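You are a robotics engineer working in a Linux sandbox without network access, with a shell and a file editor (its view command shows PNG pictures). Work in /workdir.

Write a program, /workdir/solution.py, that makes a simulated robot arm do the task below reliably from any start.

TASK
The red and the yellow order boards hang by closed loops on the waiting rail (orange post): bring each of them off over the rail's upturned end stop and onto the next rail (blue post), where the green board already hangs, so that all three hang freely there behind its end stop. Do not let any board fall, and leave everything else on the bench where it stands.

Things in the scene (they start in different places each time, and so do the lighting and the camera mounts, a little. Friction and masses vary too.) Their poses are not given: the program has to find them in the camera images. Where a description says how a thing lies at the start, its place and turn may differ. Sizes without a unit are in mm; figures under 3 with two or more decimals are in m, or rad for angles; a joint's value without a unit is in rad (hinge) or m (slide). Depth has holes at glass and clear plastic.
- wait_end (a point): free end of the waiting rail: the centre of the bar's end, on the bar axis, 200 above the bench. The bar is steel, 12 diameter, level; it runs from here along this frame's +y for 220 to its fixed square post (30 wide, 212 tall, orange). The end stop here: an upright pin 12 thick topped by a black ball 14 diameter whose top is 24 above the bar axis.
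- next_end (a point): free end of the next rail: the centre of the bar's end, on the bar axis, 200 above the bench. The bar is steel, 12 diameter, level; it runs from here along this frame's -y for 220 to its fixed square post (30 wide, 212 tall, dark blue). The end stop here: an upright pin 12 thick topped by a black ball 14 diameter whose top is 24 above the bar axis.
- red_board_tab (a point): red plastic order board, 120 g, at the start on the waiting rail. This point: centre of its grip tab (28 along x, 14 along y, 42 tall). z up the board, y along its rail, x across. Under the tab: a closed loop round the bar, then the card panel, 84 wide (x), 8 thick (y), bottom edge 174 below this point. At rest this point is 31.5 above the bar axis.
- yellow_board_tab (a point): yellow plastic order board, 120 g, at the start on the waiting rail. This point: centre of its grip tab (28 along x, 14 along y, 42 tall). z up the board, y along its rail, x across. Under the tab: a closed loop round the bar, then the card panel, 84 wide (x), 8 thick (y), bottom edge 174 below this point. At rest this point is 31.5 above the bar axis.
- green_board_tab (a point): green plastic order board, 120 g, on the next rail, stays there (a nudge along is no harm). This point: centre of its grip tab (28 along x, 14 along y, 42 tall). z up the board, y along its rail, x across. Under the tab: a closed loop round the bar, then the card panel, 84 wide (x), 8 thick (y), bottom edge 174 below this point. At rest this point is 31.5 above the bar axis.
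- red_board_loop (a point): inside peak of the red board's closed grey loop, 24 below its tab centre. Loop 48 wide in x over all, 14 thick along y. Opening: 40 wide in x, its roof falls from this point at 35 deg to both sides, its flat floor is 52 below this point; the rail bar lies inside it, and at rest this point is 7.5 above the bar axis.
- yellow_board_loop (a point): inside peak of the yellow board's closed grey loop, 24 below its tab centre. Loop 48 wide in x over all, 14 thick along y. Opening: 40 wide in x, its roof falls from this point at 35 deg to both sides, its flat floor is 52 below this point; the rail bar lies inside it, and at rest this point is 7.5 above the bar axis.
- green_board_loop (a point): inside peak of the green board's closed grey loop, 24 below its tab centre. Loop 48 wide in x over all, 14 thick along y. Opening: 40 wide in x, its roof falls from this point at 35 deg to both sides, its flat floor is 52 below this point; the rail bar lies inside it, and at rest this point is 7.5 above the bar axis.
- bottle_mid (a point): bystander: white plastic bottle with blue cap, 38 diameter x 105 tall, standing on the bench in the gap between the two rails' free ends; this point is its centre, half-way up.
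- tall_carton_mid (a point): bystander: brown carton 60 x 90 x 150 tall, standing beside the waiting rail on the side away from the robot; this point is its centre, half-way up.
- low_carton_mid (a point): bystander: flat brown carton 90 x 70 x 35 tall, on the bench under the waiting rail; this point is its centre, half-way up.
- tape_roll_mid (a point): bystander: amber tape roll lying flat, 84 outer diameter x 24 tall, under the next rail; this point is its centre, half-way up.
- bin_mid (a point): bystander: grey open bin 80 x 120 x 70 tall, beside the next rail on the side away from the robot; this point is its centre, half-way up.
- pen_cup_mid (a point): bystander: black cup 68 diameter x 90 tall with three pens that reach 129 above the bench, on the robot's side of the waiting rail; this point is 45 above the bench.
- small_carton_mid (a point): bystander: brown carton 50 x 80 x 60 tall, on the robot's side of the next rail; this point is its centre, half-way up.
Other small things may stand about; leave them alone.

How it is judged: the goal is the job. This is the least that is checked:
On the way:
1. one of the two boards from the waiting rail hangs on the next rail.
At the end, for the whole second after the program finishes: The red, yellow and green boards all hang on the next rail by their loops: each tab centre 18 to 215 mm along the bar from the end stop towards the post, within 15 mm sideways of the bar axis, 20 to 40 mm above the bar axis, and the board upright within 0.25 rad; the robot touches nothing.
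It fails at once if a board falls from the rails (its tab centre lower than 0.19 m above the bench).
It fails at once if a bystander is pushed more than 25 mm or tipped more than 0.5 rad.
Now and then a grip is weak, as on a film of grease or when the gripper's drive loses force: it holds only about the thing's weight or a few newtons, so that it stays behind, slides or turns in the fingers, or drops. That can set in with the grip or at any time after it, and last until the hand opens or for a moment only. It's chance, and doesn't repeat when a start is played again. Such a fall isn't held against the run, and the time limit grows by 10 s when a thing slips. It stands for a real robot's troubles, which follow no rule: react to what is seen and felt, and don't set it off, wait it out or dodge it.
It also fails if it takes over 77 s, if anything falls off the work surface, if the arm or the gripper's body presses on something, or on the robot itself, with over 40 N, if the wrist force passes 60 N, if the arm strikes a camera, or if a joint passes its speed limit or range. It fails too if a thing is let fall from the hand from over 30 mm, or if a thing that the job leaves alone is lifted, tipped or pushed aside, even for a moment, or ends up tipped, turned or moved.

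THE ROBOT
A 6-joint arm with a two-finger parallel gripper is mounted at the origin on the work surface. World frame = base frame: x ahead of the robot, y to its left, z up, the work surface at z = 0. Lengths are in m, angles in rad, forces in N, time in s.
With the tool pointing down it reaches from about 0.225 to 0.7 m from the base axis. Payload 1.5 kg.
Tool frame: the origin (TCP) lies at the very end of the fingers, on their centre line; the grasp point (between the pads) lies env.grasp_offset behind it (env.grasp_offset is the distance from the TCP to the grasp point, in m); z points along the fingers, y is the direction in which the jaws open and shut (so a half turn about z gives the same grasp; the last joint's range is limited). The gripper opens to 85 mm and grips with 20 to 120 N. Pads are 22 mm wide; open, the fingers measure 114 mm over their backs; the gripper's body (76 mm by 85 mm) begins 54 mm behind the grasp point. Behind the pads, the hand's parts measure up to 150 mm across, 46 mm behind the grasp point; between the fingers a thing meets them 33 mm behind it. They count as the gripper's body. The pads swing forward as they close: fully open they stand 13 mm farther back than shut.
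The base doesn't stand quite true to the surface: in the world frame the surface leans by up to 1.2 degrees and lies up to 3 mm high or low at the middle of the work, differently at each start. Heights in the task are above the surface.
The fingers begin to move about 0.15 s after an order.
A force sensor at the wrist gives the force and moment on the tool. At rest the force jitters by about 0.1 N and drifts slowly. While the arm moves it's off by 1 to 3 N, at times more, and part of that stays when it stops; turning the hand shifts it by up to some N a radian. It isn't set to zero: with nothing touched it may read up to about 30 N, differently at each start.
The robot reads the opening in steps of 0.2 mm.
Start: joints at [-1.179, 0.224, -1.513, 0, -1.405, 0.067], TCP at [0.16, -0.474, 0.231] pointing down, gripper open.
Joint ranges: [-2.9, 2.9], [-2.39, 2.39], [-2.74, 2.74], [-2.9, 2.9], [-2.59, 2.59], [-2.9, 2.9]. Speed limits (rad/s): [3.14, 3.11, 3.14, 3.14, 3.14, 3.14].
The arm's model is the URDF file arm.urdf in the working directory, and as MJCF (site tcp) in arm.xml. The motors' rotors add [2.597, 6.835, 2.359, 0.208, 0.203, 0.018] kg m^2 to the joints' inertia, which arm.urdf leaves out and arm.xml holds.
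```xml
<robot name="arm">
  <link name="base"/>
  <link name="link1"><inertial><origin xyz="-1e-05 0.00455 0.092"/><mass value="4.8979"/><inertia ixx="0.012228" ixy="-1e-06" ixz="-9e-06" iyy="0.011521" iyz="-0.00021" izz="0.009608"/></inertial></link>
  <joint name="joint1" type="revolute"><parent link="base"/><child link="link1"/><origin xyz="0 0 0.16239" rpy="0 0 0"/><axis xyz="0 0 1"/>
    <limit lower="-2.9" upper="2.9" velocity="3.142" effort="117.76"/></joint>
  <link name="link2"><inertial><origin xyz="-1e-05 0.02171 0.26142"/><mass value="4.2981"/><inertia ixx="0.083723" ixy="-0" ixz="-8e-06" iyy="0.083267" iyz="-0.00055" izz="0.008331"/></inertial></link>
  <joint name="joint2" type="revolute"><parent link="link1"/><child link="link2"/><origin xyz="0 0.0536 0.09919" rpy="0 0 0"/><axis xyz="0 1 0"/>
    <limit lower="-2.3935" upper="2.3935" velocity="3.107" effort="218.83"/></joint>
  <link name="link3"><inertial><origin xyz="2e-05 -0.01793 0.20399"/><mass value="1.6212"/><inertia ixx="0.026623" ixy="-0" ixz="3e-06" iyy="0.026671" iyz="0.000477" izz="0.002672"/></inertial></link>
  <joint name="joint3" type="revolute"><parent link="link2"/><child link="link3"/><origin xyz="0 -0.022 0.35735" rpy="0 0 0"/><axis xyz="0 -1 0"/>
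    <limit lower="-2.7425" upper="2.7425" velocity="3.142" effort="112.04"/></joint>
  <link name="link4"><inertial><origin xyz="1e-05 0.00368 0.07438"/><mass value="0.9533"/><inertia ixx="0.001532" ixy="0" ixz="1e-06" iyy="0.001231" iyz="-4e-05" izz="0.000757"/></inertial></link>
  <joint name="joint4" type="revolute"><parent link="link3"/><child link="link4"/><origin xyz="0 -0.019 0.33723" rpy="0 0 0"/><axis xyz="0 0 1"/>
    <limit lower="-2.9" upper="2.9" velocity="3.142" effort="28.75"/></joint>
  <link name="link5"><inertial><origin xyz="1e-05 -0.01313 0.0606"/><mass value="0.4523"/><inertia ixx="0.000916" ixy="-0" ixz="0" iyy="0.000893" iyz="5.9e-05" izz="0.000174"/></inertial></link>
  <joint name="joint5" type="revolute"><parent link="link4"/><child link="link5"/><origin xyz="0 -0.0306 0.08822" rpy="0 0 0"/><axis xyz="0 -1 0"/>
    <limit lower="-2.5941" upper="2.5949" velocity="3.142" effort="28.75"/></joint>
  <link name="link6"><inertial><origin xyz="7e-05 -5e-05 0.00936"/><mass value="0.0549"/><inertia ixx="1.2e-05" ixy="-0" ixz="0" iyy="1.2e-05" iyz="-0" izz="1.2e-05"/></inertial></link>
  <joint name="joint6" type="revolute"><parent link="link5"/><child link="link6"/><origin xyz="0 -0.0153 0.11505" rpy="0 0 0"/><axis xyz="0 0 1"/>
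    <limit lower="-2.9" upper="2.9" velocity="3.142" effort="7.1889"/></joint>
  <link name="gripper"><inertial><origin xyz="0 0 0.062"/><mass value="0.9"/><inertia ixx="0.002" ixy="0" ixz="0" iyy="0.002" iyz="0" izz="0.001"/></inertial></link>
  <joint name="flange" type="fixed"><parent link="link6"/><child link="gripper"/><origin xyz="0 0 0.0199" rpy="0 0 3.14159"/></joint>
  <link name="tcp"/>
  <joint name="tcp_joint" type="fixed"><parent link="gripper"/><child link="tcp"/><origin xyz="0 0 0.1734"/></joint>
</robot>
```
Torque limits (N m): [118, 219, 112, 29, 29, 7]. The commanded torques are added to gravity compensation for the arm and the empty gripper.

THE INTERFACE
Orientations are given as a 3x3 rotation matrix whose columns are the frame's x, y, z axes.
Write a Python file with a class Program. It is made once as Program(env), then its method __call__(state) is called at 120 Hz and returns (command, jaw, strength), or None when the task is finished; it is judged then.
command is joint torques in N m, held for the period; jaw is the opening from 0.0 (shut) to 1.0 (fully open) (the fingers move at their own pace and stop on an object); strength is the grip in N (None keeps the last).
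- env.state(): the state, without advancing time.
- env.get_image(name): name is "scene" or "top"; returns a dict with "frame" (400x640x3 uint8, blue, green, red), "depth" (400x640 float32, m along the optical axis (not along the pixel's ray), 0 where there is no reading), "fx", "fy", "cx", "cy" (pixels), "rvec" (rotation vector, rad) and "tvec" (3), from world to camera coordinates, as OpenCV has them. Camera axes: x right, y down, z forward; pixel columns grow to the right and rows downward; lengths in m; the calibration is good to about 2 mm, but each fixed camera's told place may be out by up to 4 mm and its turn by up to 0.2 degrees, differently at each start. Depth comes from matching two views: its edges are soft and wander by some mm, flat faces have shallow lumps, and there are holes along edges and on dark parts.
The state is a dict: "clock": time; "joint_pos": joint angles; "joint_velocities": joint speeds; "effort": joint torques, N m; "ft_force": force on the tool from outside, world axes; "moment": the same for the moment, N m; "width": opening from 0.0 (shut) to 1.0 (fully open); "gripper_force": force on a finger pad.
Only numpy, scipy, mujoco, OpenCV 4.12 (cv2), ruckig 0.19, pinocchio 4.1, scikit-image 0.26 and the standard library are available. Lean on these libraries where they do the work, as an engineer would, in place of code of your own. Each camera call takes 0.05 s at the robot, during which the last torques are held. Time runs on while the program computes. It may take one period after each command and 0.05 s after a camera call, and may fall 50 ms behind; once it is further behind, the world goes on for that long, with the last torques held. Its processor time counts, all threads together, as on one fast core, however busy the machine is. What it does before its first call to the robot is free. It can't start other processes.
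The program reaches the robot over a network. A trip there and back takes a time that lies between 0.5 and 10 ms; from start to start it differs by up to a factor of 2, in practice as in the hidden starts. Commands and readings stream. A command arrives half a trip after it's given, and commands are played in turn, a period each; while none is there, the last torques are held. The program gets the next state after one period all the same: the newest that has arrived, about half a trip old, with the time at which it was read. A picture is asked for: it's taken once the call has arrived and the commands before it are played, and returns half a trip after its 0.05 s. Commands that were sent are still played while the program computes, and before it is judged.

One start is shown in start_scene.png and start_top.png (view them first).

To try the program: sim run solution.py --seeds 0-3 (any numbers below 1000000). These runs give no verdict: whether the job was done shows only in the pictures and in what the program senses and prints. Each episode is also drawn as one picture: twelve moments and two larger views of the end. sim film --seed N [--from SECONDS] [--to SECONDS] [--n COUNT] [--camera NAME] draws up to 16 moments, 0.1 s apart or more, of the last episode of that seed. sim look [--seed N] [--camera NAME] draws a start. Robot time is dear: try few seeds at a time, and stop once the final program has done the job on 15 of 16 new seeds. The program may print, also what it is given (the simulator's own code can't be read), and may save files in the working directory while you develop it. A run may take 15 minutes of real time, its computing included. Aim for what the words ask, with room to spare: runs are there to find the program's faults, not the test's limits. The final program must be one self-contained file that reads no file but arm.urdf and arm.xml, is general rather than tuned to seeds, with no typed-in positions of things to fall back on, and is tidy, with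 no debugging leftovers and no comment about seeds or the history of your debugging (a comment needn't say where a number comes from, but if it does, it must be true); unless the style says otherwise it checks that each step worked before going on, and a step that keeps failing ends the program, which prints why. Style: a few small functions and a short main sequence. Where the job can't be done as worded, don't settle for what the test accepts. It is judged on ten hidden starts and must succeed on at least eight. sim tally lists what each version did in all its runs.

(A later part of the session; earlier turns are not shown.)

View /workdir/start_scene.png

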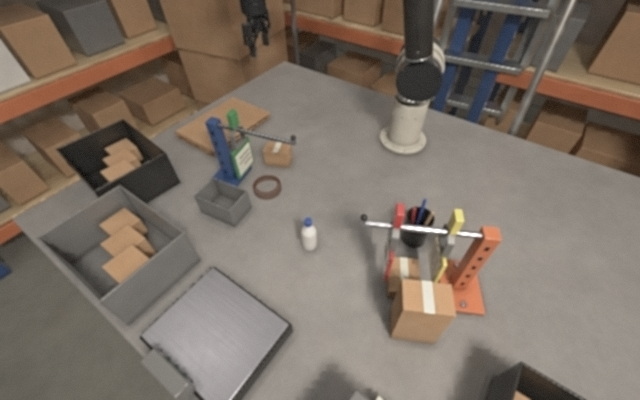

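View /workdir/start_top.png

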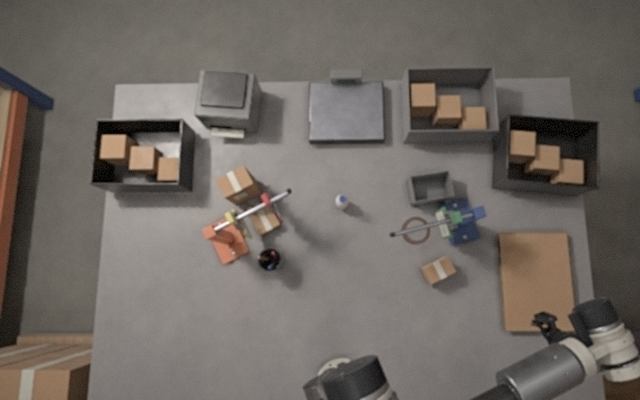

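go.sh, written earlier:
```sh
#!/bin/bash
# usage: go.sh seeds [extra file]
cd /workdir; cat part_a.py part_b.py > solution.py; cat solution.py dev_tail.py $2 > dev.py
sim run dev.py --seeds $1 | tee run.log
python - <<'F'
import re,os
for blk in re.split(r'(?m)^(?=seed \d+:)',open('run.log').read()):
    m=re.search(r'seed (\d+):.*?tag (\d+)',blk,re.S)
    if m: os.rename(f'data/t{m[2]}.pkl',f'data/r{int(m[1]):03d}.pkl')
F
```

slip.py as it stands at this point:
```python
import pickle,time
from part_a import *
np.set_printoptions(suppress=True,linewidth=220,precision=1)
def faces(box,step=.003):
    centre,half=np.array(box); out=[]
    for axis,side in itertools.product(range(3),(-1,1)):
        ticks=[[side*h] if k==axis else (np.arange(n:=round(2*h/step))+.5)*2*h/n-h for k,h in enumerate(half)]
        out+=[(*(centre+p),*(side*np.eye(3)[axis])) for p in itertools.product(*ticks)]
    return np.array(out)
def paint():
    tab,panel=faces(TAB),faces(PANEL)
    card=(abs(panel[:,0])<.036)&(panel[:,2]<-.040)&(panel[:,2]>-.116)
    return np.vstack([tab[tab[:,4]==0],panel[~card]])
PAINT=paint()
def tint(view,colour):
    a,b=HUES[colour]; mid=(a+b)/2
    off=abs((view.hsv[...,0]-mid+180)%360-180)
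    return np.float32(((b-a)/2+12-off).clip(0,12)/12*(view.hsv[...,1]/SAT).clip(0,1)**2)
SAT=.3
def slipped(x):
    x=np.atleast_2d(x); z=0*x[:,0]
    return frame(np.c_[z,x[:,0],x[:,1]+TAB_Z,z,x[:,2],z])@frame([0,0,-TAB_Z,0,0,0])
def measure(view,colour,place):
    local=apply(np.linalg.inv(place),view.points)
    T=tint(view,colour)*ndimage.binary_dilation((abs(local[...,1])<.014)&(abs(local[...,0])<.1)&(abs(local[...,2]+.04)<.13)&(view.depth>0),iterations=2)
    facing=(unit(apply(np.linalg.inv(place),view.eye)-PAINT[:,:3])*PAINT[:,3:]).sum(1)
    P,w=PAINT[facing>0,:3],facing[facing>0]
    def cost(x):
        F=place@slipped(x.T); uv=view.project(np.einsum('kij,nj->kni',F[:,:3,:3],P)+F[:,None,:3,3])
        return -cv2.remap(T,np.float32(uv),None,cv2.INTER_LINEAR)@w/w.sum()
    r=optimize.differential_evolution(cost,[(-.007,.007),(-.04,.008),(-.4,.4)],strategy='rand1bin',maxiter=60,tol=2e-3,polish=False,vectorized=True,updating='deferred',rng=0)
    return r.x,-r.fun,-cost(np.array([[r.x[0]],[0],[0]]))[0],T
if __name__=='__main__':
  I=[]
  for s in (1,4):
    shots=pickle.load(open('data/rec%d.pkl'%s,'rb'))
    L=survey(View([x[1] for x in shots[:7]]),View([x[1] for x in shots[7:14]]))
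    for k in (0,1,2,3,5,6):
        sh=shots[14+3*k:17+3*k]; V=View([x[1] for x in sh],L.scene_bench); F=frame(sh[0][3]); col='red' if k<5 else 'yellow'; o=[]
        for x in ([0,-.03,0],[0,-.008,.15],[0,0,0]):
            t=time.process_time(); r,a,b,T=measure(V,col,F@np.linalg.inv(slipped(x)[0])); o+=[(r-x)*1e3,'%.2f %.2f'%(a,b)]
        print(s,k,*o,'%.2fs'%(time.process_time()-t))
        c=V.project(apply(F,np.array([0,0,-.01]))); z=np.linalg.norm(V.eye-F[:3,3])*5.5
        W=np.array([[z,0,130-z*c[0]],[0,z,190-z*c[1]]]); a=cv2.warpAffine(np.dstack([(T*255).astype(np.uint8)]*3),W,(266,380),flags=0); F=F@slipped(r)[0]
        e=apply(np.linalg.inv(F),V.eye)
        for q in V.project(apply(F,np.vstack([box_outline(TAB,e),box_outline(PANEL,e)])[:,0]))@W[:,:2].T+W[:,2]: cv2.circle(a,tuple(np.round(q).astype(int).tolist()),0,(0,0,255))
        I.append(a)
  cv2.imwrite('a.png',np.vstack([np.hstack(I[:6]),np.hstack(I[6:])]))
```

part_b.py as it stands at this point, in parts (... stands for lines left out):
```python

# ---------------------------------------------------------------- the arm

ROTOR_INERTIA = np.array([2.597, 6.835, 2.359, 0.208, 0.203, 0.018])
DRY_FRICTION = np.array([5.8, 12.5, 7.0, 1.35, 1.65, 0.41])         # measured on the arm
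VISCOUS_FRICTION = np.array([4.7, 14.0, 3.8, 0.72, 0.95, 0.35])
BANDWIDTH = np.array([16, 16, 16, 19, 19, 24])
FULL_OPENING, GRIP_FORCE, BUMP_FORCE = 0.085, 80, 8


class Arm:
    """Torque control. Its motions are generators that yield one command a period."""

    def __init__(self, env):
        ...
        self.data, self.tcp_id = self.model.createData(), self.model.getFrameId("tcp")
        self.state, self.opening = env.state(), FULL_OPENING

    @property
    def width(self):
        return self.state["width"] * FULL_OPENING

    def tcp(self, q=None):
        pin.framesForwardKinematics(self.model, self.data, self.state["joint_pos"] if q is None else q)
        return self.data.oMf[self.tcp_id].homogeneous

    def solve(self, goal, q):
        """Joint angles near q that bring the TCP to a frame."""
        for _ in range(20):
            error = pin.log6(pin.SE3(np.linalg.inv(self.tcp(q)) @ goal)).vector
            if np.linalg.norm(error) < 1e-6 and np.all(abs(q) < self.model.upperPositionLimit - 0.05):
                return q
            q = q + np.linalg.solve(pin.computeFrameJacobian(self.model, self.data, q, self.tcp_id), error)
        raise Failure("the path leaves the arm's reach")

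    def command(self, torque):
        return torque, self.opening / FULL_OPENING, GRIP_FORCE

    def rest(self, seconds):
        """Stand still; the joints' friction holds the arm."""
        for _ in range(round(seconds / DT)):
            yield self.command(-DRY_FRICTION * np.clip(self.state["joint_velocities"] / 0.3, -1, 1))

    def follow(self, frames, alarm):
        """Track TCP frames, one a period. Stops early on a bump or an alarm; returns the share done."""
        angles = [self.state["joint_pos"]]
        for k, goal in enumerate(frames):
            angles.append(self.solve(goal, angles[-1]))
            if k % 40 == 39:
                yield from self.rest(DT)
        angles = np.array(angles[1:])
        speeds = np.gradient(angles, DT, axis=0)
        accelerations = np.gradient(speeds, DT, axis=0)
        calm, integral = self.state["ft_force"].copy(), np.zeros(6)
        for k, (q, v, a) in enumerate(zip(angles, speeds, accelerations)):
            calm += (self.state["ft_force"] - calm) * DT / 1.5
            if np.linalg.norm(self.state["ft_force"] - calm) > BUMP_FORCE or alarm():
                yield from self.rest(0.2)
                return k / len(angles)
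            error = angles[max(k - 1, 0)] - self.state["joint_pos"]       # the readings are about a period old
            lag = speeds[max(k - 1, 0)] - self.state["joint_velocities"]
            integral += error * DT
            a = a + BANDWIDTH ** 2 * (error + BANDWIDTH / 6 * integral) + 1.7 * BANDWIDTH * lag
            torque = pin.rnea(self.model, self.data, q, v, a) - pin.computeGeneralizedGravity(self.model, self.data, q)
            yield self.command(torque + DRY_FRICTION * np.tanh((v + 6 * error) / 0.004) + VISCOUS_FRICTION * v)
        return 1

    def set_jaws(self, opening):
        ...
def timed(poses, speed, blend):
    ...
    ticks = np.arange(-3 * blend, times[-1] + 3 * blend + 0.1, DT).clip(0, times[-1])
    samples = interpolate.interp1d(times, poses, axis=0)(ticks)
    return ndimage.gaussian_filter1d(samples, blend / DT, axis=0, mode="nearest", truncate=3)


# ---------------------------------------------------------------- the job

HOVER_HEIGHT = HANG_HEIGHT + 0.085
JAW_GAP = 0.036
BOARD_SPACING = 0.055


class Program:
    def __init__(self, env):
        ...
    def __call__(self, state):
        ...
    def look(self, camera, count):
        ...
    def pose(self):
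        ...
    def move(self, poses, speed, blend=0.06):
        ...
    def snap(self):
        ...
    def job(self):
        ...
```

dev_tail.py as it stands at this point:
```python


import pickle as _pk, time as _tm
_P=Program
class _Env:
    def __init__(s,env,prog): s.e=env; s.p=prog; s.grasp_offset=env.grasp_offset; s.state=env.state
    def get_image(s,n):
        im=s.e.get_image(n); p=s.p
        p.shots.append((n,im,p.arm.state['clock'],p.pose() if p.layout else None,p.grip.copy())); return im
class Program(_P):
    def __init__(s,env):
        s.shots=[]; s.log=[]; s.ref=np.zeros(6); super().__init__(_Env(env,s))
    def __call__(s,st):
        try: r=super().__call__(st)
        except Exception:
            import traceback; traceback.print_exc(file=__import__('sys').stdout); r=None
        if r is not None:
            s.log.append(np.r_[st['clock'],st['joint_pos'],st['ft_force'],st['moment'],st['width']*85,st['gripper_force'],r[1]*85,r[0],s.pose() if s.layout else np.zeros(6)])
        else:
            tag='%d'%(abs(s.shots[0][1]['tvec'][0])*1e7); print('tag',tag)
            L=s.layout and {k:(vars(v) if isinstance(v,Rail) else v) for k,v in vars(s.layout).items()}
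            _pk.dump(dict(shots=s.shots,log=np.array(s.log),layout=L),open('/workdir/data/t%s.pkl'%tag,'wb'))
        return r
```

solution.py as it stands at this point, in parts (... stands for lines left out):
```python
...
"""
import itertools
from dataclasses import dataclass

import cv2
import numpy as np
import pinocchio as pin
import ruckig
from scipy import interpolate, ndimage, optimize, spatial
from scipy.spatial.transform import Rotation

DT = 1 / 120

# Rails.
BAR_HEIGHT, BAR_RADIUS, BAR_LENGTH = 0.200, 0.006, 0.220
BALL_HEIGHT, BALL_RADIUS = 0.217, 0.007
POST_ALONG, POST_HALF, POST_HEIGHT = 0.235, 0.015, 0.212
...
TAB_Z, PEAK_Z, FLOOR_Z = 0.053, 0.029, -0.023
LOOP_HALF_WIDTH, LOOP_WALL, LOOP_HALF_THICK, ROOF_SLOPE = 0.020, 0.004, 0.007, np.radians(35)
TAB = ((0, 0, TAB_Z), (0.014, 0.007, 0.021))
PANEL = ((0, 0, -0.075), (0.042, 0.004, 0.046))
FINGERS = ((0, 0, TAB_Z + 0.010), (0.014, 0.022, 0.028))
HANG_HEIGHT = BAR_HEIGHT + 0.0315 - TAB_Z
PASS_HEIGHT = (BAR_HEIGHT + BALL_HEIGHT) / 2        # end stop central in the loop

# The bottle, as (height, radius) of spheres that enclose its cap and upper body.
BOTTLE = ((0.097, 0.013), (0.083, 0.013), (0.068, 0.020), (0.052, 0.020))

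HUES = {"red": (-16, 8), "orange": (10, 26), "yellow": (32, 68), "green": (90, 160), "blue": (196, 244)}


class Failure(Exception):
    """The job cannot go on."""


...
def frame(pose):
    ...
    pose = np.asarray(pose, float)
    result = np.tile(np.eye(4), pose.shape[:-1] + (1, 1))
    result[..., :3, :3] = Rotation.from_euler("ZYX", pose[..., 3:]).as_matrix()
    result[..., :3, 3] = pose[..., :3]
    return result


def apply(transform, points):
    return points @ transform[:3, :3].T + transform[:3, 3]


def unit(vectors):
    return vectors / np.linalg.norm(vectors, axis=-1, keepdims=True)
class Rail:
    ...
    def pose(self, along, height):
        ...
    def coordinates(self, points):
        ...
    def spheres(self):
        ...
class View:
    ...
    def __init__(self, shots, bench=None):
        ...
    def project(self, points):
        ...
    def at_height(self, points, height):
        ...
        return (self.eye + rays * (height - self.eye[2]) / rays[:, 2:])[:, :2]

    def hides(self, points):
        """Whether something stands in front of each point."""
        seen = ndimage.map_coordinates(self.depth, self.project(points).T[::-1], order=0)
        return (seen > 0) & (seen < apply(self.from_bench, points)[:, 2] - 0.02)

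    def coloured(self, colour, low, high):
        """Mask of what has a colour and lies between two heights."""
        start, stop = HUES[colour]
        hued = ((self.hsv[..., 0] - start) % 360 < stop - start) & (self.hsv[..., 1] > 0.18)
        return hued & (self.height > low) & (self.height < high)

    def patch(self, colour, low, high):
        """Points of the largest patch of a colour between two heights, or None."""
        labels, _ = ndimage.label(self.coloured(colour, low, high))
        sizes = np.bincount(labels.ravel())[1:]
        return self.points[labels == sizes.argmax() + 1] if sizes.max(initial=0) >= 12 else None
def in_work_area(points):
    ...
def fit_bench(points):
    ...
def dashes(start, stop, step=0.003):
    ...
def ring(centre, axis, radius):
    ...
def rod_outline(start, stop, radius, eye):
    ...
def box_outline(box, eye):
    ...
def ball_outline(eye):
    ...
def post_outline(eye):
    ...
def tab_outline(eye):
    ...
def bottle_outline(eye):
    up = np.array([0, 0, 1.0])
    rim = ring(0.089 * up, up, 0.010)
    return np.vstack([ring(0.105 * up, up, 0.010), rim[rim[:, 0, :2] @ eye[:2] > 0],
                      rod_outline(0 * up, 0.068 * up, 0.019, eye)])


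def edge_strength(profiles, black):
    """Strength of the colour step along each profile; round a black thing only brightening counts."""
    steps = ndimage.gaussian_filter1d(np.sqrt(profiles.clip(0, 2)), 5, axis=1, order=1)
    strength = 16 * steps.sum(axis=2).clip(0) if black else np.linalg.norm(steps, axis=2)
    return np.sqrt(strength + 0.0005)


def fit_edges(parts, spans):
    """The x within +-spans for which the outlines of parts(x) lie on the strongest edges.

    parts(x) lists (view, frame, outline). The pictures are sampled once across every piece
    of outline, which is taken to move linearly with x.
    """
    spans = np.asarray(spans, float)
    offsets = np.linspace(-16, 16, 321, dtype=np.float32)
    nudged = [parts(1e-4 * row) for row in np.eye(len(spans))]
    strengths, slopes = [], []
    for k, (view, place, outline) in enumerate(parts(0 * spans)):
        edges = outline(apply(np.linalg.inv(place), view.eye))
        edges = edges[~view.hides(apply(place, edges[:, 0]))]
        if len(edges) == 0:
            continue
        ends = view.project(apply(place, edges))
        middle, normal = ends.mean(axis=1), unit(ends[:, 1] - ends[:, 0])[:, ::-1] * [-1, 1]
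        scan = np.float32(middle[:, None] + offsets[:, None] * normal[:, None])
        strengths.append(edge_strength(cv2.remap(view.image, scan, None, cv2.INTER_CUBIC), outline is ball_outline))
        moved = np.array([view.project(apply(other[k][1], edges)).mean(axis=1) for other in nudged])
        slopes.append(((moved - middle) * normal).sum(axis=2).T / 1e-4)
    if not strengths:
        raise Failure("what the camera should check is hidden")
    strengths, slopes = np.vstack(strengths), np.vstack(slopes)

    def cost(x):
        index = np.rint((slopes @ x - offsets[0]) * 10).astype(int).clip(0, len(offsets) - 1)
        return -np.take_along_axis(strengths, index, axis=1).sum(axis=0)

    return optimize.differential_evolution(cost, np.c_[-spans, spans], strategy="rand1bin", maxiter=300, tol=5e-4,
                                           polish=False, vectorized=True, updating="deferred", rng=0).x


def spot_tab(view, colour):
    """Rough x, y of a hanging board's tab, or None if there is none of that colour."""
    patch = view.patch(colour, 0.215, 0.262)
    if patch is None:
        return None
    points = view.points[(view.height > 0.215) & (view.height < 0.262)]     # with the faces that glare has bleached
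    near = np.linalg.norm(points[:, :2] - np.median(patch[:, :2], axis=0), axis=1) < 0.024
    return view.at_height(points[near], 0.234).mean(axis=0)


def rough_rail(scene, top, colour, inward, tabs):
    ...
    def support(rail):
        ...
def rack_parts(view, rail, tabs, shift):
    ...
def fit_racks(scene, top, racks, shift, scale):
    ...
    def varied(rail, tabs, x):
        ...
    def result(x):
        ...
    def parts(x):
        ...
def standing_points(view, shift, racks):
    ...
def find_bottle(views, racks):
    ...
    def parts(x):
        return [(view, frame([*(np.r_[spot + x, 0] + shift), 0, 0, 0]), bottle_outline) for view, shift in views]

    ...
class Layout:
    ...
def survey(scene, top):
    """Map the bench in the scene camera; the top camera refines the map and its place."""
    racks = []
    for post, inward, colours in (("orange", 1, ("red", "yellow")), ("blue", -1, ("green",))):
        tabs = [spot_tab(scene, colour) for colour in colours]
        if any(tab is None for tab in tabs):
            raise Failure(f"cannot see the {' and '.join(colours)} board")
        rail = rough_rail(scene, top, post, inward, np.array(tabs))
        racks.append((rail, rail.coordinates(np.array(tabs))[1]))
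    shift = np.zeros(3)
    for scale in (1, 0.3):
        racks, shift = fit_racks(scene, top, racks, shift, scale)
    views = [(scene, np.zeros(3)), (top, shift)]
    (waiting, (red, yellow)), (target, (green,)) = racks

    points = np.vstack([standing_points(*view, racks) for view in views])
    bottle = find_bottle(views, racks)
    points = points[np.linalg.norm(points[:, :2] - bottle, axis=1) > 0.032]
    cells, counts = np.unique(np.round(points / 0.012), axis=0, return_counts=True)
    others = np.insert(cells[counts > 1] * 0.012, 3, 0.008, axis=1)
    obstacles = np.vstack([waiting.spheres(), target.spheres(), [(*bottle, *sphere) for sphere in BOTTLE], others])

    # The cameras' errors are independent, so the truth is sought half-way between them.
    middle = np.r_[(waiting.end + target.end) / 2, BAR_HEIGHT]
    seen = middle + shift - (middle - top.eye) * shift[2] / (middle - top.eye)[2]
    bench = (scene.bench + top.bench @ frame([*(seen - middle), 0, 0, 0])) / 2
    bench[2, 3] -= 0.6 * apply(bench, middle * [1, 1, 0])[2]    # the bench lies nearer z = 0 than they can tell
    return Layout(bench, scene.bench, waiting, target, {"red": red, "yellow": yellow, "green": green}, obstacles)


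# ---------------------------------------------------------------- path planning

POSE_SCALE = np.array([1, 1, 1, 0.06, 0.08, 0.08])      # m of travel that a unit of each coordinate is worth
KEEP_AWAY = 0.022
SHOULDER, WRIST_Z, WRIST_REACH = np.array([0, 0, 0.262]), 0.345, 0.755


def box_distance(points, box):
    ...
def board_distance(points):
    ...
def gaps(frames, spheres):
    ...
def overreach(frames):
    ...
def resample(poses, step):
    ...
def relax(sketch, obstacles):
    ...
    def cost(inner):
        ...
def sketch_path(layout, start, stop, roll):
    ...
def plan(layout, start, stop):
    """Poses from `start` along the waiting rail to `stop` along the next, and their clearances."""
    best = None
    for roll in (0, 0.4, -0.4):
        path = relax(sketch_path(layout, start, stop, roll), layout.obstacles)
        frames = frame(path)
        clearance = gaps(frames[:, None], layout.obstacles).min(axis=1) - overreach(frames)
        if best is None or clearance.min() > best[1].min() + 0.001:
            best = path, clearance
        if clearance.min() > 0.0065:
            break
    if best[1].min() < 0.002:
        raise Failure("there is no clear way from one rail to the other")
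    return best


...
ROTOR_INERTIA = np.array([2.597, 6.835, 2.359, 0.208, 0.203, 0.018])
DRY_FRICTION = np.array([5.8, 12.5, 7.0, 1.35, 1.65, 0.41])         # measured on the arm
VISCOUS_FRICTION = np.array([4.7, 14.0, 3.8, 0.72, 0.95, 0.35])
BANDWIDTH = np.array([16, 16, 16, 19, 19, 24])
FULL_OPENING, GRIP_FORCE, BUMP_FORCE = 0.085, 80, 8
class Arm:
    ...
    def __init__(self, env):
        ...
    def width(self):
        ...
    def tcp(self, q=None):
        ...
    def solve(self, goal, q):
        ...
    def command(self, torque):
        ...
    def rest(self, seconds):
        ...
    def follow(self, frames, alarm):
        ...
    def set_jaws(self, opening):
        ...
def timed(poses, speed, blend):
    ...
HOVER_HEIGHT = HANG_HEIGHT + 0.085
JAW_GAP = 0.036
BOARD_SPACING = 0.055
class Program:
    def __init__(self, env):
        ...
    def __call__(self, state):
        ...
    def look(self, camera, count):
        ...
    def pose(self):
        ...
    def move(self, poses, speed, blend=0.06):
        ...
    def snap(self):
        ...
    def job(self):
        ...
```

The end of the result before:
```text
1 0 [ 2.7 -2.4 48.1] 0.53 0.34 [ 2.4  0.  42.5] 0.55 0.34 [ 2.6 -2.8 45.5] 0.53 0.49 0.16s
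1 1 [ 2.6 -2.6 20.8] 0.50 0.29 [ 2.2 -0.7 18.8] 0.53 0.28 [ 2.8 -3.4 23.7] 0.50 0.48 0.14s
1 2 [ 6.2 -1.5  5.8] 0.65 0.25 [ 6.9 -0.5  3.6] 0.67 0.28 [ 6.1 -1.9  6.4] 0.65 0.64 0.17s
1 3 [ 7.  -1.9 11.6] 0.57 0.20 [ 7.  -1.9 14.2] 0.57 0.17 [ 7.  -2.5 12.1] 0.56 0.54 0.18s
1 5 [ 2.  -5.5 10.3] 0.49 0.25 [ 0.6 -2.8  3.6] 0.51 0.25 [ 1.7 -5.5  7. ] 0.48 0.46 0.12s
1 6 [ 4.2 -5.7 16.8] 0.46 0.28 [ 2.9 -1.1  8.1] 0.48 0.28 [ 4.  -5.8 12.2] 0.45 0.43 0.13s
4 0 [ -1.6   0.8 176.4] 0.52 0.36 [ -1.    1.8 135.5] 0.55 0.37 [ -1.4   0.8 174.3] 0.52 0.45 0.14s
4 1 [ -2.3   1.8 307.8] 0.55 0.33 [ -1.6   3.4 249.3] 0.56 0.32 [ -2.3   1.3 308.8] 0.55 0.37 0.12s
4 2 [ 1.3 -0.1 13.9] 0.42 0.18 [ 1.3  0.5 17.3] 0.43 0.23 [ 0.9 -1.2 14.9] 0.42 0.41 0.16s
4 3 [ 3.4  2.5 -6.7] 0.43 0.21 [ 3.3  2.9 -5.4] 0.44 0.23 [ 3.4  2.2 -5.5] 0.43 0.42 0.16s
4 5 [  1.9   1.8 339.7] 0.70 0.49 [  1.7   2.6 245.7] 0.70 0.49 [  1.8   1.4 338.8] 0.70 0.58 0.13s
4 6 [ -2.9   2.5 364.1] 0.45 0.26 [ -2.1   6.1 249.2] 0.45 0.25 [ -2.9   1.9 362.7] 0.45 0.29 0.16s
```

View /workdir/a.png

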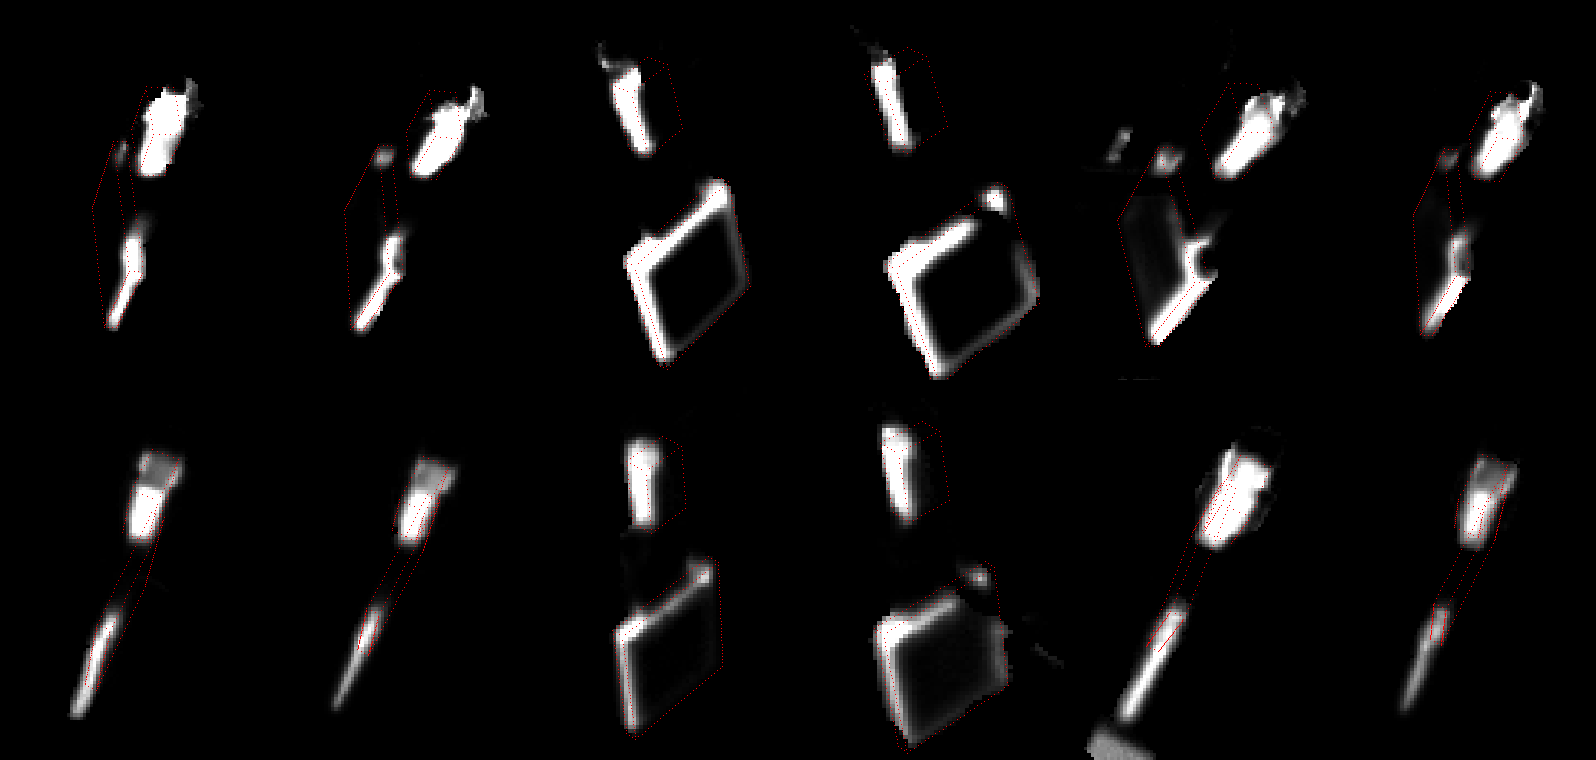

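```bash
cd /workdir; python - <<'E'
t=open('slip.py').read()
a=t.index("    facing=");b=t.index("    r=optimize")
t=t[:a]+'''    S=PAINT[(unit(apply(np.linalg.inv(place),view.eye)-PAINT[:,:3])*PAINT[:,3:]).sum(1)>-.3]
    def cost(x):
        F=place@slipped(x.T); R=F[:,:3,:3].transpose(0,2,1); P=S[:,:3]@R+F[:,None,:3,3]
        w=(unit(view.eye-P)*(S[:,3:]@R)).sum(2).clip(0)
        return -((cv2.remap(T,np.float32(view.project(P)),None,cv2.INTER_LINEAR)-.2)*w).sum(1)/100*(1-x[2]**2)
'''+t[b:]
t=t.replace("    return np.vstack([tab","    card|=(panel[:,5]>0)&(abs(panel[:,0])<.024)\n    return np.vstack([tab").replace("SAT=.3","SAT=.4").replace("(0.4","(0.4")
open('slip.py','w').write(t)
E
export OMP_NUM_THREADS=1 OPENBLAS_NUM_THREADS=1; python slip.py
```

```text
1 0 [ 2.1  0.3 32.9] 0.59 0.24 [ 2.1  0.4 28.5] 0.57 0.27 [ 2.5 -2.3 38.6] 0.58 0.54 0.17s
1 1 [1.6 1.3 7.6] 0.52 0.18 [1.7 1.  7.5] 0.51 0.15 [1.8 0.8 9.7] 0.52 0.51 0.14s
1 2 [6.7 0.1 1.5] 0.91 0.07 [6.9 0.3 1.7] 0.89 0.09 [6.7 0.  3. ] 0.91 0.91 0.13s
1 3 [ 7.  -1.4 11.1] 0.69 -0.09 [ 7.  -0.9 11.4] 0.67 -0.18 [ 7.  -1.3  9.1] 0.69 0.66 0.15s
1 5 [ 0.5 -2.6 -3.7] 0.40 0.05 [ 0.4  0.4 -4.7] 0.39 -0.04 [ 0.8 -2.6 -1.2] 0.40 0.40 0.10s
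1 6 [ 3.1 -1.   0.4] 0.27 0.05 [  2.6   1.7 -10.8] 0.27 0.03 [ 2.5  1.2 -8.7] 0.27 0.27 0.17s
4 0 [ 0.1  1.8 48.8] 0.31 0.13 [ 0.   1.7 46.1] 0.30 0.18 [-0.1  0.6 56.6] 0.31 0.29 0.14s
4 1 [ -0.8  -1.1 160.2] 0.22 0.05 [ -0.5  -0.1 140.5] 0.21 0.06 [ -0.7  -0.9 155. ] 0.22 0.15 0.15s
4 2 [ 1.2  0.8 13. ] 0.19 -0.22 [ 1.2  0.7 12.9] 0.19 -0.12 [ 1.2  1.  13.4] 0.19 0.18 0.11s
4 3 [ 3.6  3.3 -6.4] 0.23 -0.16 [  3.6   3.5 -11.6] 0.23 -0.13 [ 3.8  3.6 -6.2] 0.23 0.20 0.12s
4 5 [  1.1   0.7 119.8] 0.51 0.30 [ 0.9  2.4 89.7] 0.48 0.33 [  1.    0.1 123.8] 0.51 0.44 0.12s
4 6 [ -0.5  -3.1 142.7] 0.12 -0.04 [ -0.2  -1.2 123. ] 0.11 -0.02 [ -0.4  -1.6 127.3] 0.12 0.07 0.15s
```

```bash
cd /workdir; python - <<'E'
t=open('part_a.py').read()
t=t.replace('''    bench = (scene.bench + top.bench @ frame([*(seen - middle), 0, 0, 0])) / 2
''','''    bench = pin.SE3.Interpolate(pin.SE3(scene.bench), pin.SE3(top.bench @ moved(seen - middle)), 0.5).homogeneous
''')
t=t.replace('''def apply(''','''def moved(offset):
    return frame([*offset, 0, 0, 0])


def apply(''',1)
t=t.replace("frame([*(np.r_[spot + x, 0] + shift), 0, 0, 0])","moved(np.r_[spot + x, 0] + shift)")
t=t.replace('''    def coloured(self, colour, low, high):
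        """Mask of what has a colour and lies between two heights."""
        start, stop = HUES[colour]
        hued = ((self.hsv[..., 0] - start) % 360 < stop - start) & (self.hsv[..., 1] > 0.18)
        return hued & (self.height > low) & (self.height < high)
''','''    def off_hue(self, colour):
        """Degrees by which each pixel's hue lies outside a colour's range; negative inside it."""
        hue, spread = HUES[colour]
        return abs((self.hsv[..., 0] - hue + 180) % 360 - 180) - spread

    def coloured(self, colour, low, high):
        """Mask of what has a colour and lies between two heights."""
        return (self.off_hue(colour) < 0) & (self.hsv[..., 1] > 0.18) & (self.height > low) & (self.height < high)
''')
t=t.replace('''HUES = {"red": (-16, 8), "orange": (10, 26), "yellow": (32, 68), "green": (90, 160), "blue": (196, 244)}''','''# Hue and its spread, in degrees.
HUES = {"red": (-4, 12), "orange": (18, 8), "yellow": (50, 18), "green": (125, 35), "blue": (220, 24)}''')
t=t.replace('''# ---------------------------------------------------------------- path planning
''','''def find_board(view, colour, layout):
    """The rail a board hangs on and how far along it."""
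    spot = spot_tab(view, colour)
    for rail in (layout.waiting, layout.target) if spot is not None else ():
        across, along = rail.coordinates(spot)
        if abs(across) < 0.015 and 0 < along < BAR_LENGTH:
            fit = fit_edges(lambda x: [(view, frame(rail.pose(along + x[0], HANG_HEIGHT)), tab_outline)], [0.006])
            return rail, along + fit[0]
    raise Failure(f"the {colour} board hangs on neither rail")


def box_surface(box, step=0.003):
    """Rows (point, outward normal) that cover a box."""
    centre, half = np.array(box)
    ticks = [np.linspace(-h + step / 2, h - step / 2, round(2 * h / step)) for h in half]
    return np.array([(*(centre + point), *(side * np.eye(3)[axis])) for axis in range(3) for side in (-1, 1)
                     for point in itertools.product(*ticks[:axis], [side * half[axis]], *ticks[axis + 1:])])


def painted_surface():
    """The coloured part of a held board: not under the pads, the loop or the white card."""
    tab, panel = box_surface(TAB), box_surface(PANEL)
    card = (abs(panel[:, 0]) < 0.036) & (abs(panel[:, 2] + 0.078) < 0.038)
    loop = (panel[:, 5] > 0) & (abs(panel[:, 0]) < LOOP_HALF_WIDTH + LOOP_WALL)
    return np.vstack([tab[tab[:, 4] == 0], panel[~card & ~loop]])


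PAINT = painted_surface()


def displacement(y, z, roll):
    """Frames of a board shifted along its y and z and rolled about its tab."""
    zero = 0 * y
    return frame(np.stack([zero, y, z + TAB_Z, zero, roll, zero], axis=-1)) @ moved([0, 0, -TAB_Z])


def measure_board(view, colour, place):
    """Displacement (y, z, roll) of a held board from the frame where it should be; None if it is not seen."""
    near = (abs(apply(np.linalg.inv(place), view.points) - [0, 0, -0.04]) < [0.1, 0.016, 0.13]).all(axis=2)
    tint = (1 - view.off_hue(colour) / 12).clip(0, 1) * (view.hsv[..., 1] / 0.4).clip(0, 1) ** 2
    tint *= ndimage.binary_dilation(near, iterations=2)
    if tint.sum() < 15:
        return None
    sight = unit(apply(np.linalg.inv(place), view.eye))
    paint = PAINT[PAINT[:, 3:] @ sight > -0.3]

    def cost(x):
        frames = place @ displacement(*x)
        turns = frames[:, :3, :3].transpose(0, 2, 1)
        points = paint[:, :3] @ turns + frames[:, None, :3, 3]
        areas = (unit(view.eye - points) * (paint[:, 3:] @ turns)).sum(axis=2).clip(0)
        return -(areas * (cv2.remap(tint, np.float32(view.project(points)), None, cv2.INTER_LINEAR) - 0.2)).sum(axis=1)

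    roll = 0.4 if abs(sight[1]) > 0.25 else 0       # a roll does not show edge-on
    return search(cost, [(-0.012, 0.012), (-0.04, 0.008), (-roll, roll)], 50)


# ---------------------------------------------------------------- path planning
''')
a=t.index("    return optimize.differential_evolution"); b=t.index("def spot_tab")
t=t[:a]+"    return search(cost, np.c_[-spans, spans], 300)\n\n\n"+t[b:]
t=t.replace('''def edge_strength''','''def search(cost, bounds, rounds):
    """Global minimum of a cost that takes its candidates as columns."""
    return optimize.differential_evolution(cost, bounds, strategy="rand1bin", maxiter=rounds, tol=5e-4,
                                           polish=False, vectorized=True, updating="deferred", rng=0).x


def edge_strength''')
t=t.replace("import ruckig\n","")
t=t.replace('''"""Poses from `start` along the waiting rail to `stop` along the next, and their clearances."""
    best = None''','''"""Poses from `start` along the waiting rail to `stop` along the next."""
    best, best_clearance = None, 0.001''')
a=t.index("        clearance = gaps(frames[:, None]")
t=t[:a]+'''        clearance = np.min(gaps(frames[:, None], layout.obstacles).min(axis=1) - overreach(frames))
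        if clearance > best_clearance + 0.001:
            best, best_clearance = path, clearance
        if best_clearance > 0.0065:
            break
    if best is None:
        raise Failure("there is no clear way from one rail to the other")
    return best
'''
open('part_a.py','w').write(t)

t=open('part_b.py').read()
t=t.replace("FULL_OPENING, GRIP_FORCE, BUMP_FORCE = 0.085, 80, 8","FULL_OPENING, GRIP_FORCE = 0.085, 80")
t=t.replace('''    def command(self, torque):
        return torque, self.opening / FULL_OPENING, GRIP_FORCE
''','''    def command(self, q, v, a, friction=0):
        torque = pin.rnea(self.model, self.data, q, v, a) - pin.computeGeneralizedGravity(self.model, self.data, q)
        return torque + friction, self.opening / FULL_OPENING, GRIP_FORCE
''')
t=t.replace('''"""Stand still; the joints' friction holds the arm."""''','''"""Brake and stand still; the joints' friction holds the arm."""''')
t=t.replace('''            yield self.command(-DRY_FRICTION * np.clip(self.state["joint_velocities"] / 0.3, -1, 1))''','''            v = self.state["joint_velocities"]
            yield self.command(self.state["joint_pos"], v, -20 * v)''')
t=t.replace('''    def follow(self, frames, alarm):
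        """Track TCP frames, one a period. Stops early on a bump or an alarm; returns the share done."""''','''    def follow(self, frames, bump_force):
        """Track TCP frames, one a period. Stops and returns False on a bump or if the fingers close on nothing."""''')
t=t.replace("> BUMP_FORCE or alarm():","> bump_force or self.empty:").replace("return k / len(angles)","return False").replace("        return 1\n","        return True\n")
t=t.replace('''            torque = pin.rnea(self.model, self.data, q, v, a) - pin.computeGeneralizedGravity(self.model, self.data, q)
            yield self.command(torque + DRY''','''            yield self.command(q, v, a, DRY''')
t=t.replace('''    def tcp(self''','''    @property
    def empty(self):
        return self.opening == 0 and self.width < 0.009

    def tcp(self''')
t=t[:t.index("HOVER_HEIGHT = ")]+'''HOVER_HEIGHT = HANG_HEIGHT + 0.09
JAW_GAP, BOARD_SPACING = 0.032, 0.05
SLIP_DOWN, SLIP_ROLL = 0.007, 0.08      # smaller readings are within the camera's scatter
ATTEMPTS = 4


def checkpoints(path, layout):
    """Indices on a path between the rails: its start, before each end stop, its end."""
    leaving = np.argmax(layout.waiting.coordinates(path)[1] < 0.03)
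    arriving = np.argmax(np.linalg.norm(path[:, :2] - layout.target.end, axis=1) < 0.03)
    return sorted({0, leaving, arriving, len(path) - 1})


def carry_speed(path, layout):
    """Slow past the end stops, quicker away from them."""
    distance = spatial.distance.cdist(path[:, :2], [layout.waiting.end, layout.target.end]).min(axis=1)
    return (2.5 * distance).clip(0.075, 0.22)


class Program:
    def __init__(self, env):
        self.env, self.arm, self.layout = env, Arm(env), None
        # The TCP on a board: pointing down, jaws along the rail, pads just above the tab's middle.
        self.grip = self.usual_grip = frame([0, 0, TAB_Z + 0.002 - env.grasp_offset, 0, 0, np.pi])
        self.steps = self.job()

    def __call__(self, state):
        self.arm.state = state
        try:
            return next(self.steps, None)
        except Failure as reason:
            print(f"Stopped: {reason}.")
            return None

    def job(self):
        self.arm.opening = JAW_GAP
        scene = yield from self.look("scene", 7)
        top = yield from self.look("top", 7)
        self.layout = layout = survey(scene, top)
        slot = layout.tabs["green"]
        for colour in sorted(("red", "yellow"), key=layout.tabs.get):
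            slot = yield from self.transfer(colour, slot - BOARD_SPACING)
        view = yield from self.look("scene", 3)
        for colour in layout.tabs:
            rail, along = find_board(view, colour, layout)
            if rail is not layout.target or along < 0.02:
                raise Failure(f"the {colour} board does not hang behind the next rail's end stop")
        print("All three boards hang on the next rail.")

    def transfer(self, colour, slot):
        """Hang a board at `slot` along the next rail, taking it anew after a slip; returns where it hangs."""
        layout = self.layout
        rail, along = layout.waiting, layout.tabs[colour]
        for _ in range(ATTEMPTS):
            path = plan(layout, along, slot) if rail is layout.waiting else None
            if not (yield from self.pick(rail, along)):
                print(f"The grip on the {colour} board did not take.")
            elif path is None:
                yield from self.move([rail.pose(slot, PASS_HEIGHT)], 0.08)
            else:
                yield from self.carry(colour, path)
            yield from self.set_down()
            rail, along = find_board((yield from self.look("scene", 3)), colour, layout)
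            if rail is layout.target and along > slot - 0.012:
                return along
        raise Failure(f"the {colour} board is not in its place after {ATTEMPTS} attempts")

    def pick(self, rail, along):
        """Grip the tab of a hanging board and lift its loop clear of the bar."""
        self.grip = self.usual_grip
        if along < 0.045:       # keep the fingertips above the end stop
            self.grip = moved([0, 0, 0.014]) @ self.grip
        start = self.pose()
        start[2] = max(start[2], HOVER_HEIGHT)
        if not (yield from self.move([start, rail.pose(along, HOVER_HEIGHT)], 0.4, bump_force=20, blend=0.1)):
            raise Failure("the hand met something on its way to a board")
        if not (yield from self.move([rail.pose(along, HANG_HEIGHT)], 0.1)):
            return False
        yield from self.arm.set_jaws(0)
        if abs(self.arm.width - 2 * TAB[1][1]) > 0.004:
            return False
        # Closing presses the board on the bar, and the lift must not take the relief for a bump.
        return (yield from self.move([rail.pose(along, PASS_HEIGHT)], 0.06, bump_force=20))

    def carry(self, colour, path):
        """Take the held board along its path, or back to the start if it slips while on the waiting rail."""
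        off_rail = np.argmax(self.layout.waiting.coordinates(path)[1] < 0.008)
        goals, at, bumps = checkpoints(path, self.layout), 0, 0
        while goals and not self.arm.empty:
            leg = path[at:goals[0] + 1]
            arrived = goals[0] == 0 or (yield from self.move(leg, carry_speed(leg, self.layout)))
            if arrived:
                at = goals.pop(0)
            elif not self.arm.empty:
                print(f"The {colour} board bumped into something.")
                bumps += 1
                if bumps == ATTEMPTS:
                    raise Failure(f"the {colour} board keeps bumping on its way")
                reached = at + np.argmin(np.linalg.norm((leg - self.pose()) * POSE_SCALE, axis=1))
                at = max(reached - 8, 0)
                yield from self.move(path[at:reached + 1][::-1], 0.05, bump_force=20)
            if not goals or self.arm.empty:
                break
            slip = yield from self.check_grip(colour, calibrate=at == 0)
            if at < off_rail and (slip is not None or self.arm.state["gripper_force"] < GRIP_FORCE / 2):
                print(f"The grip on the {colour} board is weak; putting it back.")
                yield from self.move(path[at::-1], 0.1)
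                break
            if slip is not None:
                print(f"The {colour} board slipped in the fingers; allowing for it.")
                self.grip = np.linalg.inv(slip) @ self.grip

    def check_grip(self, colour, calibrate):
        """Look at the held board; returns how it has slipped in the fingers, or None."""
        view = yield from self.look("scene", 3)
        place = frame(self.pose())
        measured = measure_board(view, colour, place)
        if measured is None:
            return None
        y, z, roll = measured
        if z < -SLIP_DOWN or abs(roll) > SLIP_ROLL:
            return displacement(0, z, roll)
        if calibrate:       # the jaws centre the board, so an offset along them is the map's error
            self.layout.bench = self.layout.bench @ moved(-y * place[:3, 1])
        return None

    def set_down(self):
        """Lower a held board until it hangs, let go and rise."""
        pose = self.pose()
        if self.arm.opening == 0 and not self.arm.empty:
            if not any(abs(across) < 0.015 and along > 0.008 for across, along in
                       (rail.coordinates(pose) for rail in (self.layout.waiting, self.layout.target))):
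                raise Failure("there is no rail under the board in the hand")
            yield from self.move([[*pose[:2], HANG_HEIGHT + 0.001, pose[3], 0, 0]], 0.05, bump_force=5)
        yield from self.arm.set_jaws(JAW_GAP)
        self.grip = self.usual_grip
        pose = self.pose()
        above = apply(frame(pose), np.array([0, 0, max(HOVER_HEIGHT - pose[2], 0.03)]))
        if not (yield from self.move([[*above, *pose[3:]]], 0.15)):
            raise Failure("the hand caught on something as it rose")

    def look(self, camera, count):
        shots = []
        for _ in range(count):
            yield from self.arm.rest(DT)
            shots.append(self.env.get_image(camera))
        return View(shots, self.layout and self.layout.scene_bench)

    def pose(self):
        """Pose of the board that is, or would be, in the hand."""
        place = np.linalg.inv(self.layout.bench) @ self.arm.tcp() @ np.linalg.inv(self.grip)
        return np.r_[place[:3, 3], Rotation.from_matrix(place[:3, :3]).as_euler("ZYX")]

    def move(self, poses, speed, bump_force=8, blend=0.06):
        """Move through board poses; False if cut short."""
        samples = timed(np.array([self.pose(), *poses]), speed, blend)
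        return (yield from self.arm.follow(self.layout.bench @ frame(samples) @ self.grip, bump_force))
'''
open('part_b.py','w').write(t)
E
cat > dev_tail.py <<'E'


import pickle as _pk, time as _tm, gzip as _gz
_P=Program
_mb=measure_board
def measure_board(v,c,p):
    r=_mb(v,c,p); print('  meas %.1f'%_PR.arm.state['clock'],c,None if r is None else (r*1e3).round(1),'sight %.2f'%unit(apply(np.linalg.inv(p),v.eye))[1],'F %.0f'%_PR.arm.state['gripper_force']); return r
_fb=find_board
def find_board(v,c,L):
    r=_fb(v,c,L); print('  found',c,r[0].inward,'%.1f'%(r[1]*1e3),end=' '); return r
_pl=plan
def plan(L,a,b):
    p=_pl(L,a,b); G=gaps(frame(p)[:,None],L.obstacles)
    print('  plan %.0f->%.0f gap %.0f rail %.1f bottle %.1f other %.0f'%(a*1e3,b*1e3,np.linalg.norm(L.waiting.end-L.target.end)*1e3,G[:,:68].min()*1e3,G[:,68:72].min()*1e3,G[:,72:].min()*1e3),np.degrees(abs(p[:,3:]).max(0)).round()); return p
class _Env:
    def __init__(s,env,prog): s.e=env; s.p=prog; s.grasp_offset=env.grasp_offset; s.state=env.state
    def get_image(s,n):
        im=s.e.get_image(n); p=s.p
        p.shots.append((n,im,p.arm.state['clock'],p.pose() if p.layout else None,p.grip.copy())); return im
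class Program(_P):
    def __init__(s,env):
        global _PR; _PR=s
        s.shots=[]; s.log=[]; super().__init__(_Env(env,s))
    def hook(s,st,r): return r
    def __call__(s,st):
        try: r=super().__call__(st)
        except Exception:
            import traceback; traceback.print_exc(file=__import__('sys').stdout); r=None
        if r is not None:
            r=s.hook(st,r)
            s.log.append(np.r_[st['clock'],st['joint_pos'],st['ft_force'],st['moment'],st['width']*85,st['gripper_force'],r[1]*85,r[0],s.pose() if s.layout else np.zeros(6)])
        else:
            tag='%d'%(abs(s.shots[0][1]['tvec'][0])*1e7); print('tag',tag)
            L=s.layout and {k:(vars(v) if isinstance(v,Rail) else v) for k,v in vars(s.layout).items()}
            sh=[(n,{**im,'depth':(im['depth'].clip(0,6)*1e4).astype(np.uint16)},*r_) for n,im,*r_ in s.shots]
            _pk.dump(dict(shots=sh[:14],log=np.array(s.log),layout=L),open('/workdir/data/t%s.pkl'%tag,'wb'))
            _pk.dump(sh[14:62],open('/workdir/data/u%s.pkl'%tag,'wb'))
        return r
E
sed -i "s|    if m: os.rename(f'data/t{m\[2\]}.pkl',f'data/r{int(m\[1\]):03d}.pkl')|    if m: os.rename(f'data/t{m[2]}.pkl',f'data/r{int(m[1]):03d}.pkl'); os.rename(f'data/u{m[2]}.pkl',f'data/v{int(m[1]):03d}.pkl')|" go.sh; rm data/r00*; df -h . | tail -1
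./go.sh 0,2,25,29
```

```text
/dev/vda        252G  3.0G   79G   4% /
seed 0: ran (45.69 s, 2.92 s of it while the program computed)
  peaks (forces smoothed over 0.04 s; joint_speed as a share of its limit): {'wrist_N': 5.12, 'joint_speed': 0.3}
  printed:
      plan 69->125 gap 46 rail 7.4 bottle 13.8 other 46 [75. 15. 18.]
      meas 8.4 yellow [1.4 1.4 0. ] sight 0.25 F 78
      meas 9.7 yellow [-0.4  6.6  0. ] sight 0.22 F 78
      meas 15.0 yellow [ -2.5  -3.1 -17.8] sight 0.72 F 78
      found yellow -1 125.7   plan 140->76 gap 46 rail 7.0 bottle 13.7 other 23 [75. 15. 18.]
      meas 28.8 red [-0.9  2.7  0. ] sight 0.13 F 78
      meas 30.4 red [0.9 4.6 0. ] sight 0.22 F 78
      meas 35.5 red [ 0.1 -1.9 -1.9] sight 0.72 F 78
      found red -1 74.0   found red -1 73.5   found yellow -1 125.5   found green -1 171.8 All three boards hang on the next rail.
    tag 2876910
seed 2: ran (62.76 s, 5.12 s of it while the program computed)
  peaks (forces smoothed over 0.04 s; joint_speed as a share of its limit): {'wrist_N': 6.53, 'joint_speed': 0.32}
  printed:
      plan 71->122 gap 42 rail 7.2 bottle 12.3 other 48 [17. 38.  7.]
      meas 8.1 yellow [  3.4  -1.5 -27.1] sight 0.43 F 78
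      meas 10.2 yellow [ -7.3 -10.6  37.6] sight 0.42 F 78
    The grip on the yellow board is weak; putting it back.
      found yellow 1 70.3   plan 70->122 gap 42 rail 7.4 bottle 12.1 other 48 [16. 38.  7.]
      meas 19.3 yellow [-0.8 -3.  -3.5] sight 0.43 F 78
      meas 21.4 yellow [ -7.7 -17.2 -20.6] sight 0.41 F 82
    The grip on the yellow board is weak; putting it back.
      found yellow 1 69.9   plan 70->122 gap 42 rail 5.9 bottle 8.8 other 40 [17.  4. 18.]
      meas 30.3 yellow [ 0.6 -1.9  6.5] sight 0.43 F 78
      meas 31.6 yellow [-0.4  3.3  3.2] sight 0.43 F 78
      meas 33.6 yellow [-2.5  0.1 26.4] sight 0.47 F 78
      found yellow -1 124.0   plan 154->74 gap 42 rail 6.0 bottle 9.4 other 38 [16.  4. 18.]
      meas 48.3 red [-1.3  2.   5.5] sight 0.32 F 78
      meas 50.0 red [ 0.5  0.5 10.2] sight 0.44 F 78
      meas 51.9 red [ 0.3  0.2 10.2] sight 0.46 F 78
      found red -1 75.0   found red -1 75.1   found yellow -1 125.6   found green -1 173.4 All three boards hang on the next rail.
    tag 3125676
seed 25: ran (45.95 s, 3.96 s of it while the program computed)
  peaks (forces smoothed over 0.04 s; joint_speed as a share of its limit): {'wrist_N': 5.22, 'joint_speed': 0.3}
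  printed:
      plan 61->126 gap 45 rail 7.9 bottle 13.8 other 32 [65. 22. 10.]
      meas 8.2 yellow [ 3.2  3.8 -8.8] sight 0.42 F 78
      meas 10.2 yellow [-11.9 -34.9  52.7] sight 0.34 F 78
    The grip on the yellow board is weak; putting it back.
      found yellow 1 57.1   plan 57->126 gap 45 rail 7.8 bottle 13.4 other 35 [65. 21.  9.]
      meas 19.3 yellow [  2.4 -22.7 -21. ] sight 0.42 F 4
    The grip on the yellow board is weak; putting it back.
      found yellow 1 54.0   plan 54->126 gap 45 rail 7.4 bottle 14.0 other 38 [65. 22.  8.]
      meas 26.8 yellow [  1.    5.1 -10.1] sight 0.42 F 78
      meas 28.8 yellow [ -9.8 -27.6  47.4] sight 0.34 F 78
    The grip on the yellow board is weak; putting it back.
      found yellow 1 49.3   plan 49->126 gap 45 rail 8.0 bottle 13.6 other 43 [65. 22. 11.]
      meas 37.7 yellow [  0.7   5.1 -14.6] sight 0.43 F 78
      meas 39.8 yellow [-11.9 -35.7  46.5] sight 0.33 F 78
    The grip on the yellow board is weak; putting it back.
      found yellow 1 43.9 Stopped: the yellow board is not in its place after 4 attempts.
    tag 3107621
seed 29: ran (24.21 s, 2.95 s of it while the program computed)
  peaks (forces smoothed over 0.04 s; joint_speed as a share of its limit): {'wrist_N': 7.39, 'joint_speed': 0.31}
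  printed:
      plan 61->131 gap 75 rail 7.3 bottle 13.6 other 40 [46. 27. 15.]
      meas 8.6 red [-0.9 -1.5  2.5] sight 0.27 F 78
      meas 10.2 red [0.2 1.2 0. ] sight 0.24 F 78
      meas 15.6 red [ -9.6 -17.   30.8] sight 0.54 F 78
    The red board slipped in the fingers; allowing for it.
    The red board bumped into something.
      meas 17.9 red [ -5.2   7.8 -13.4] sight 0.54 F 79
    The red board bumped into something.
      meas 20.0 red [-5.   8.  -7.2] sight 0.54 F 79
    The red board bumped into something.
      meas 22.0 red [-5.2  7.9 -9.4] sight 0.54 F 79
    The red board bumped into something.
    Stopped: the red board keeps bumping on its way.
    tag 3082937
seed 0 drawn, picture: /workdir/pics/film_40_0.png
seed 2 drawn, picture: /workdir/pics/film_40_2.png
seed 25 drawn, picture: /workdir/pics/film_40_25.png
seed 29 drawn, picture: /workdir/pics/film_40_29.png
4 run
```

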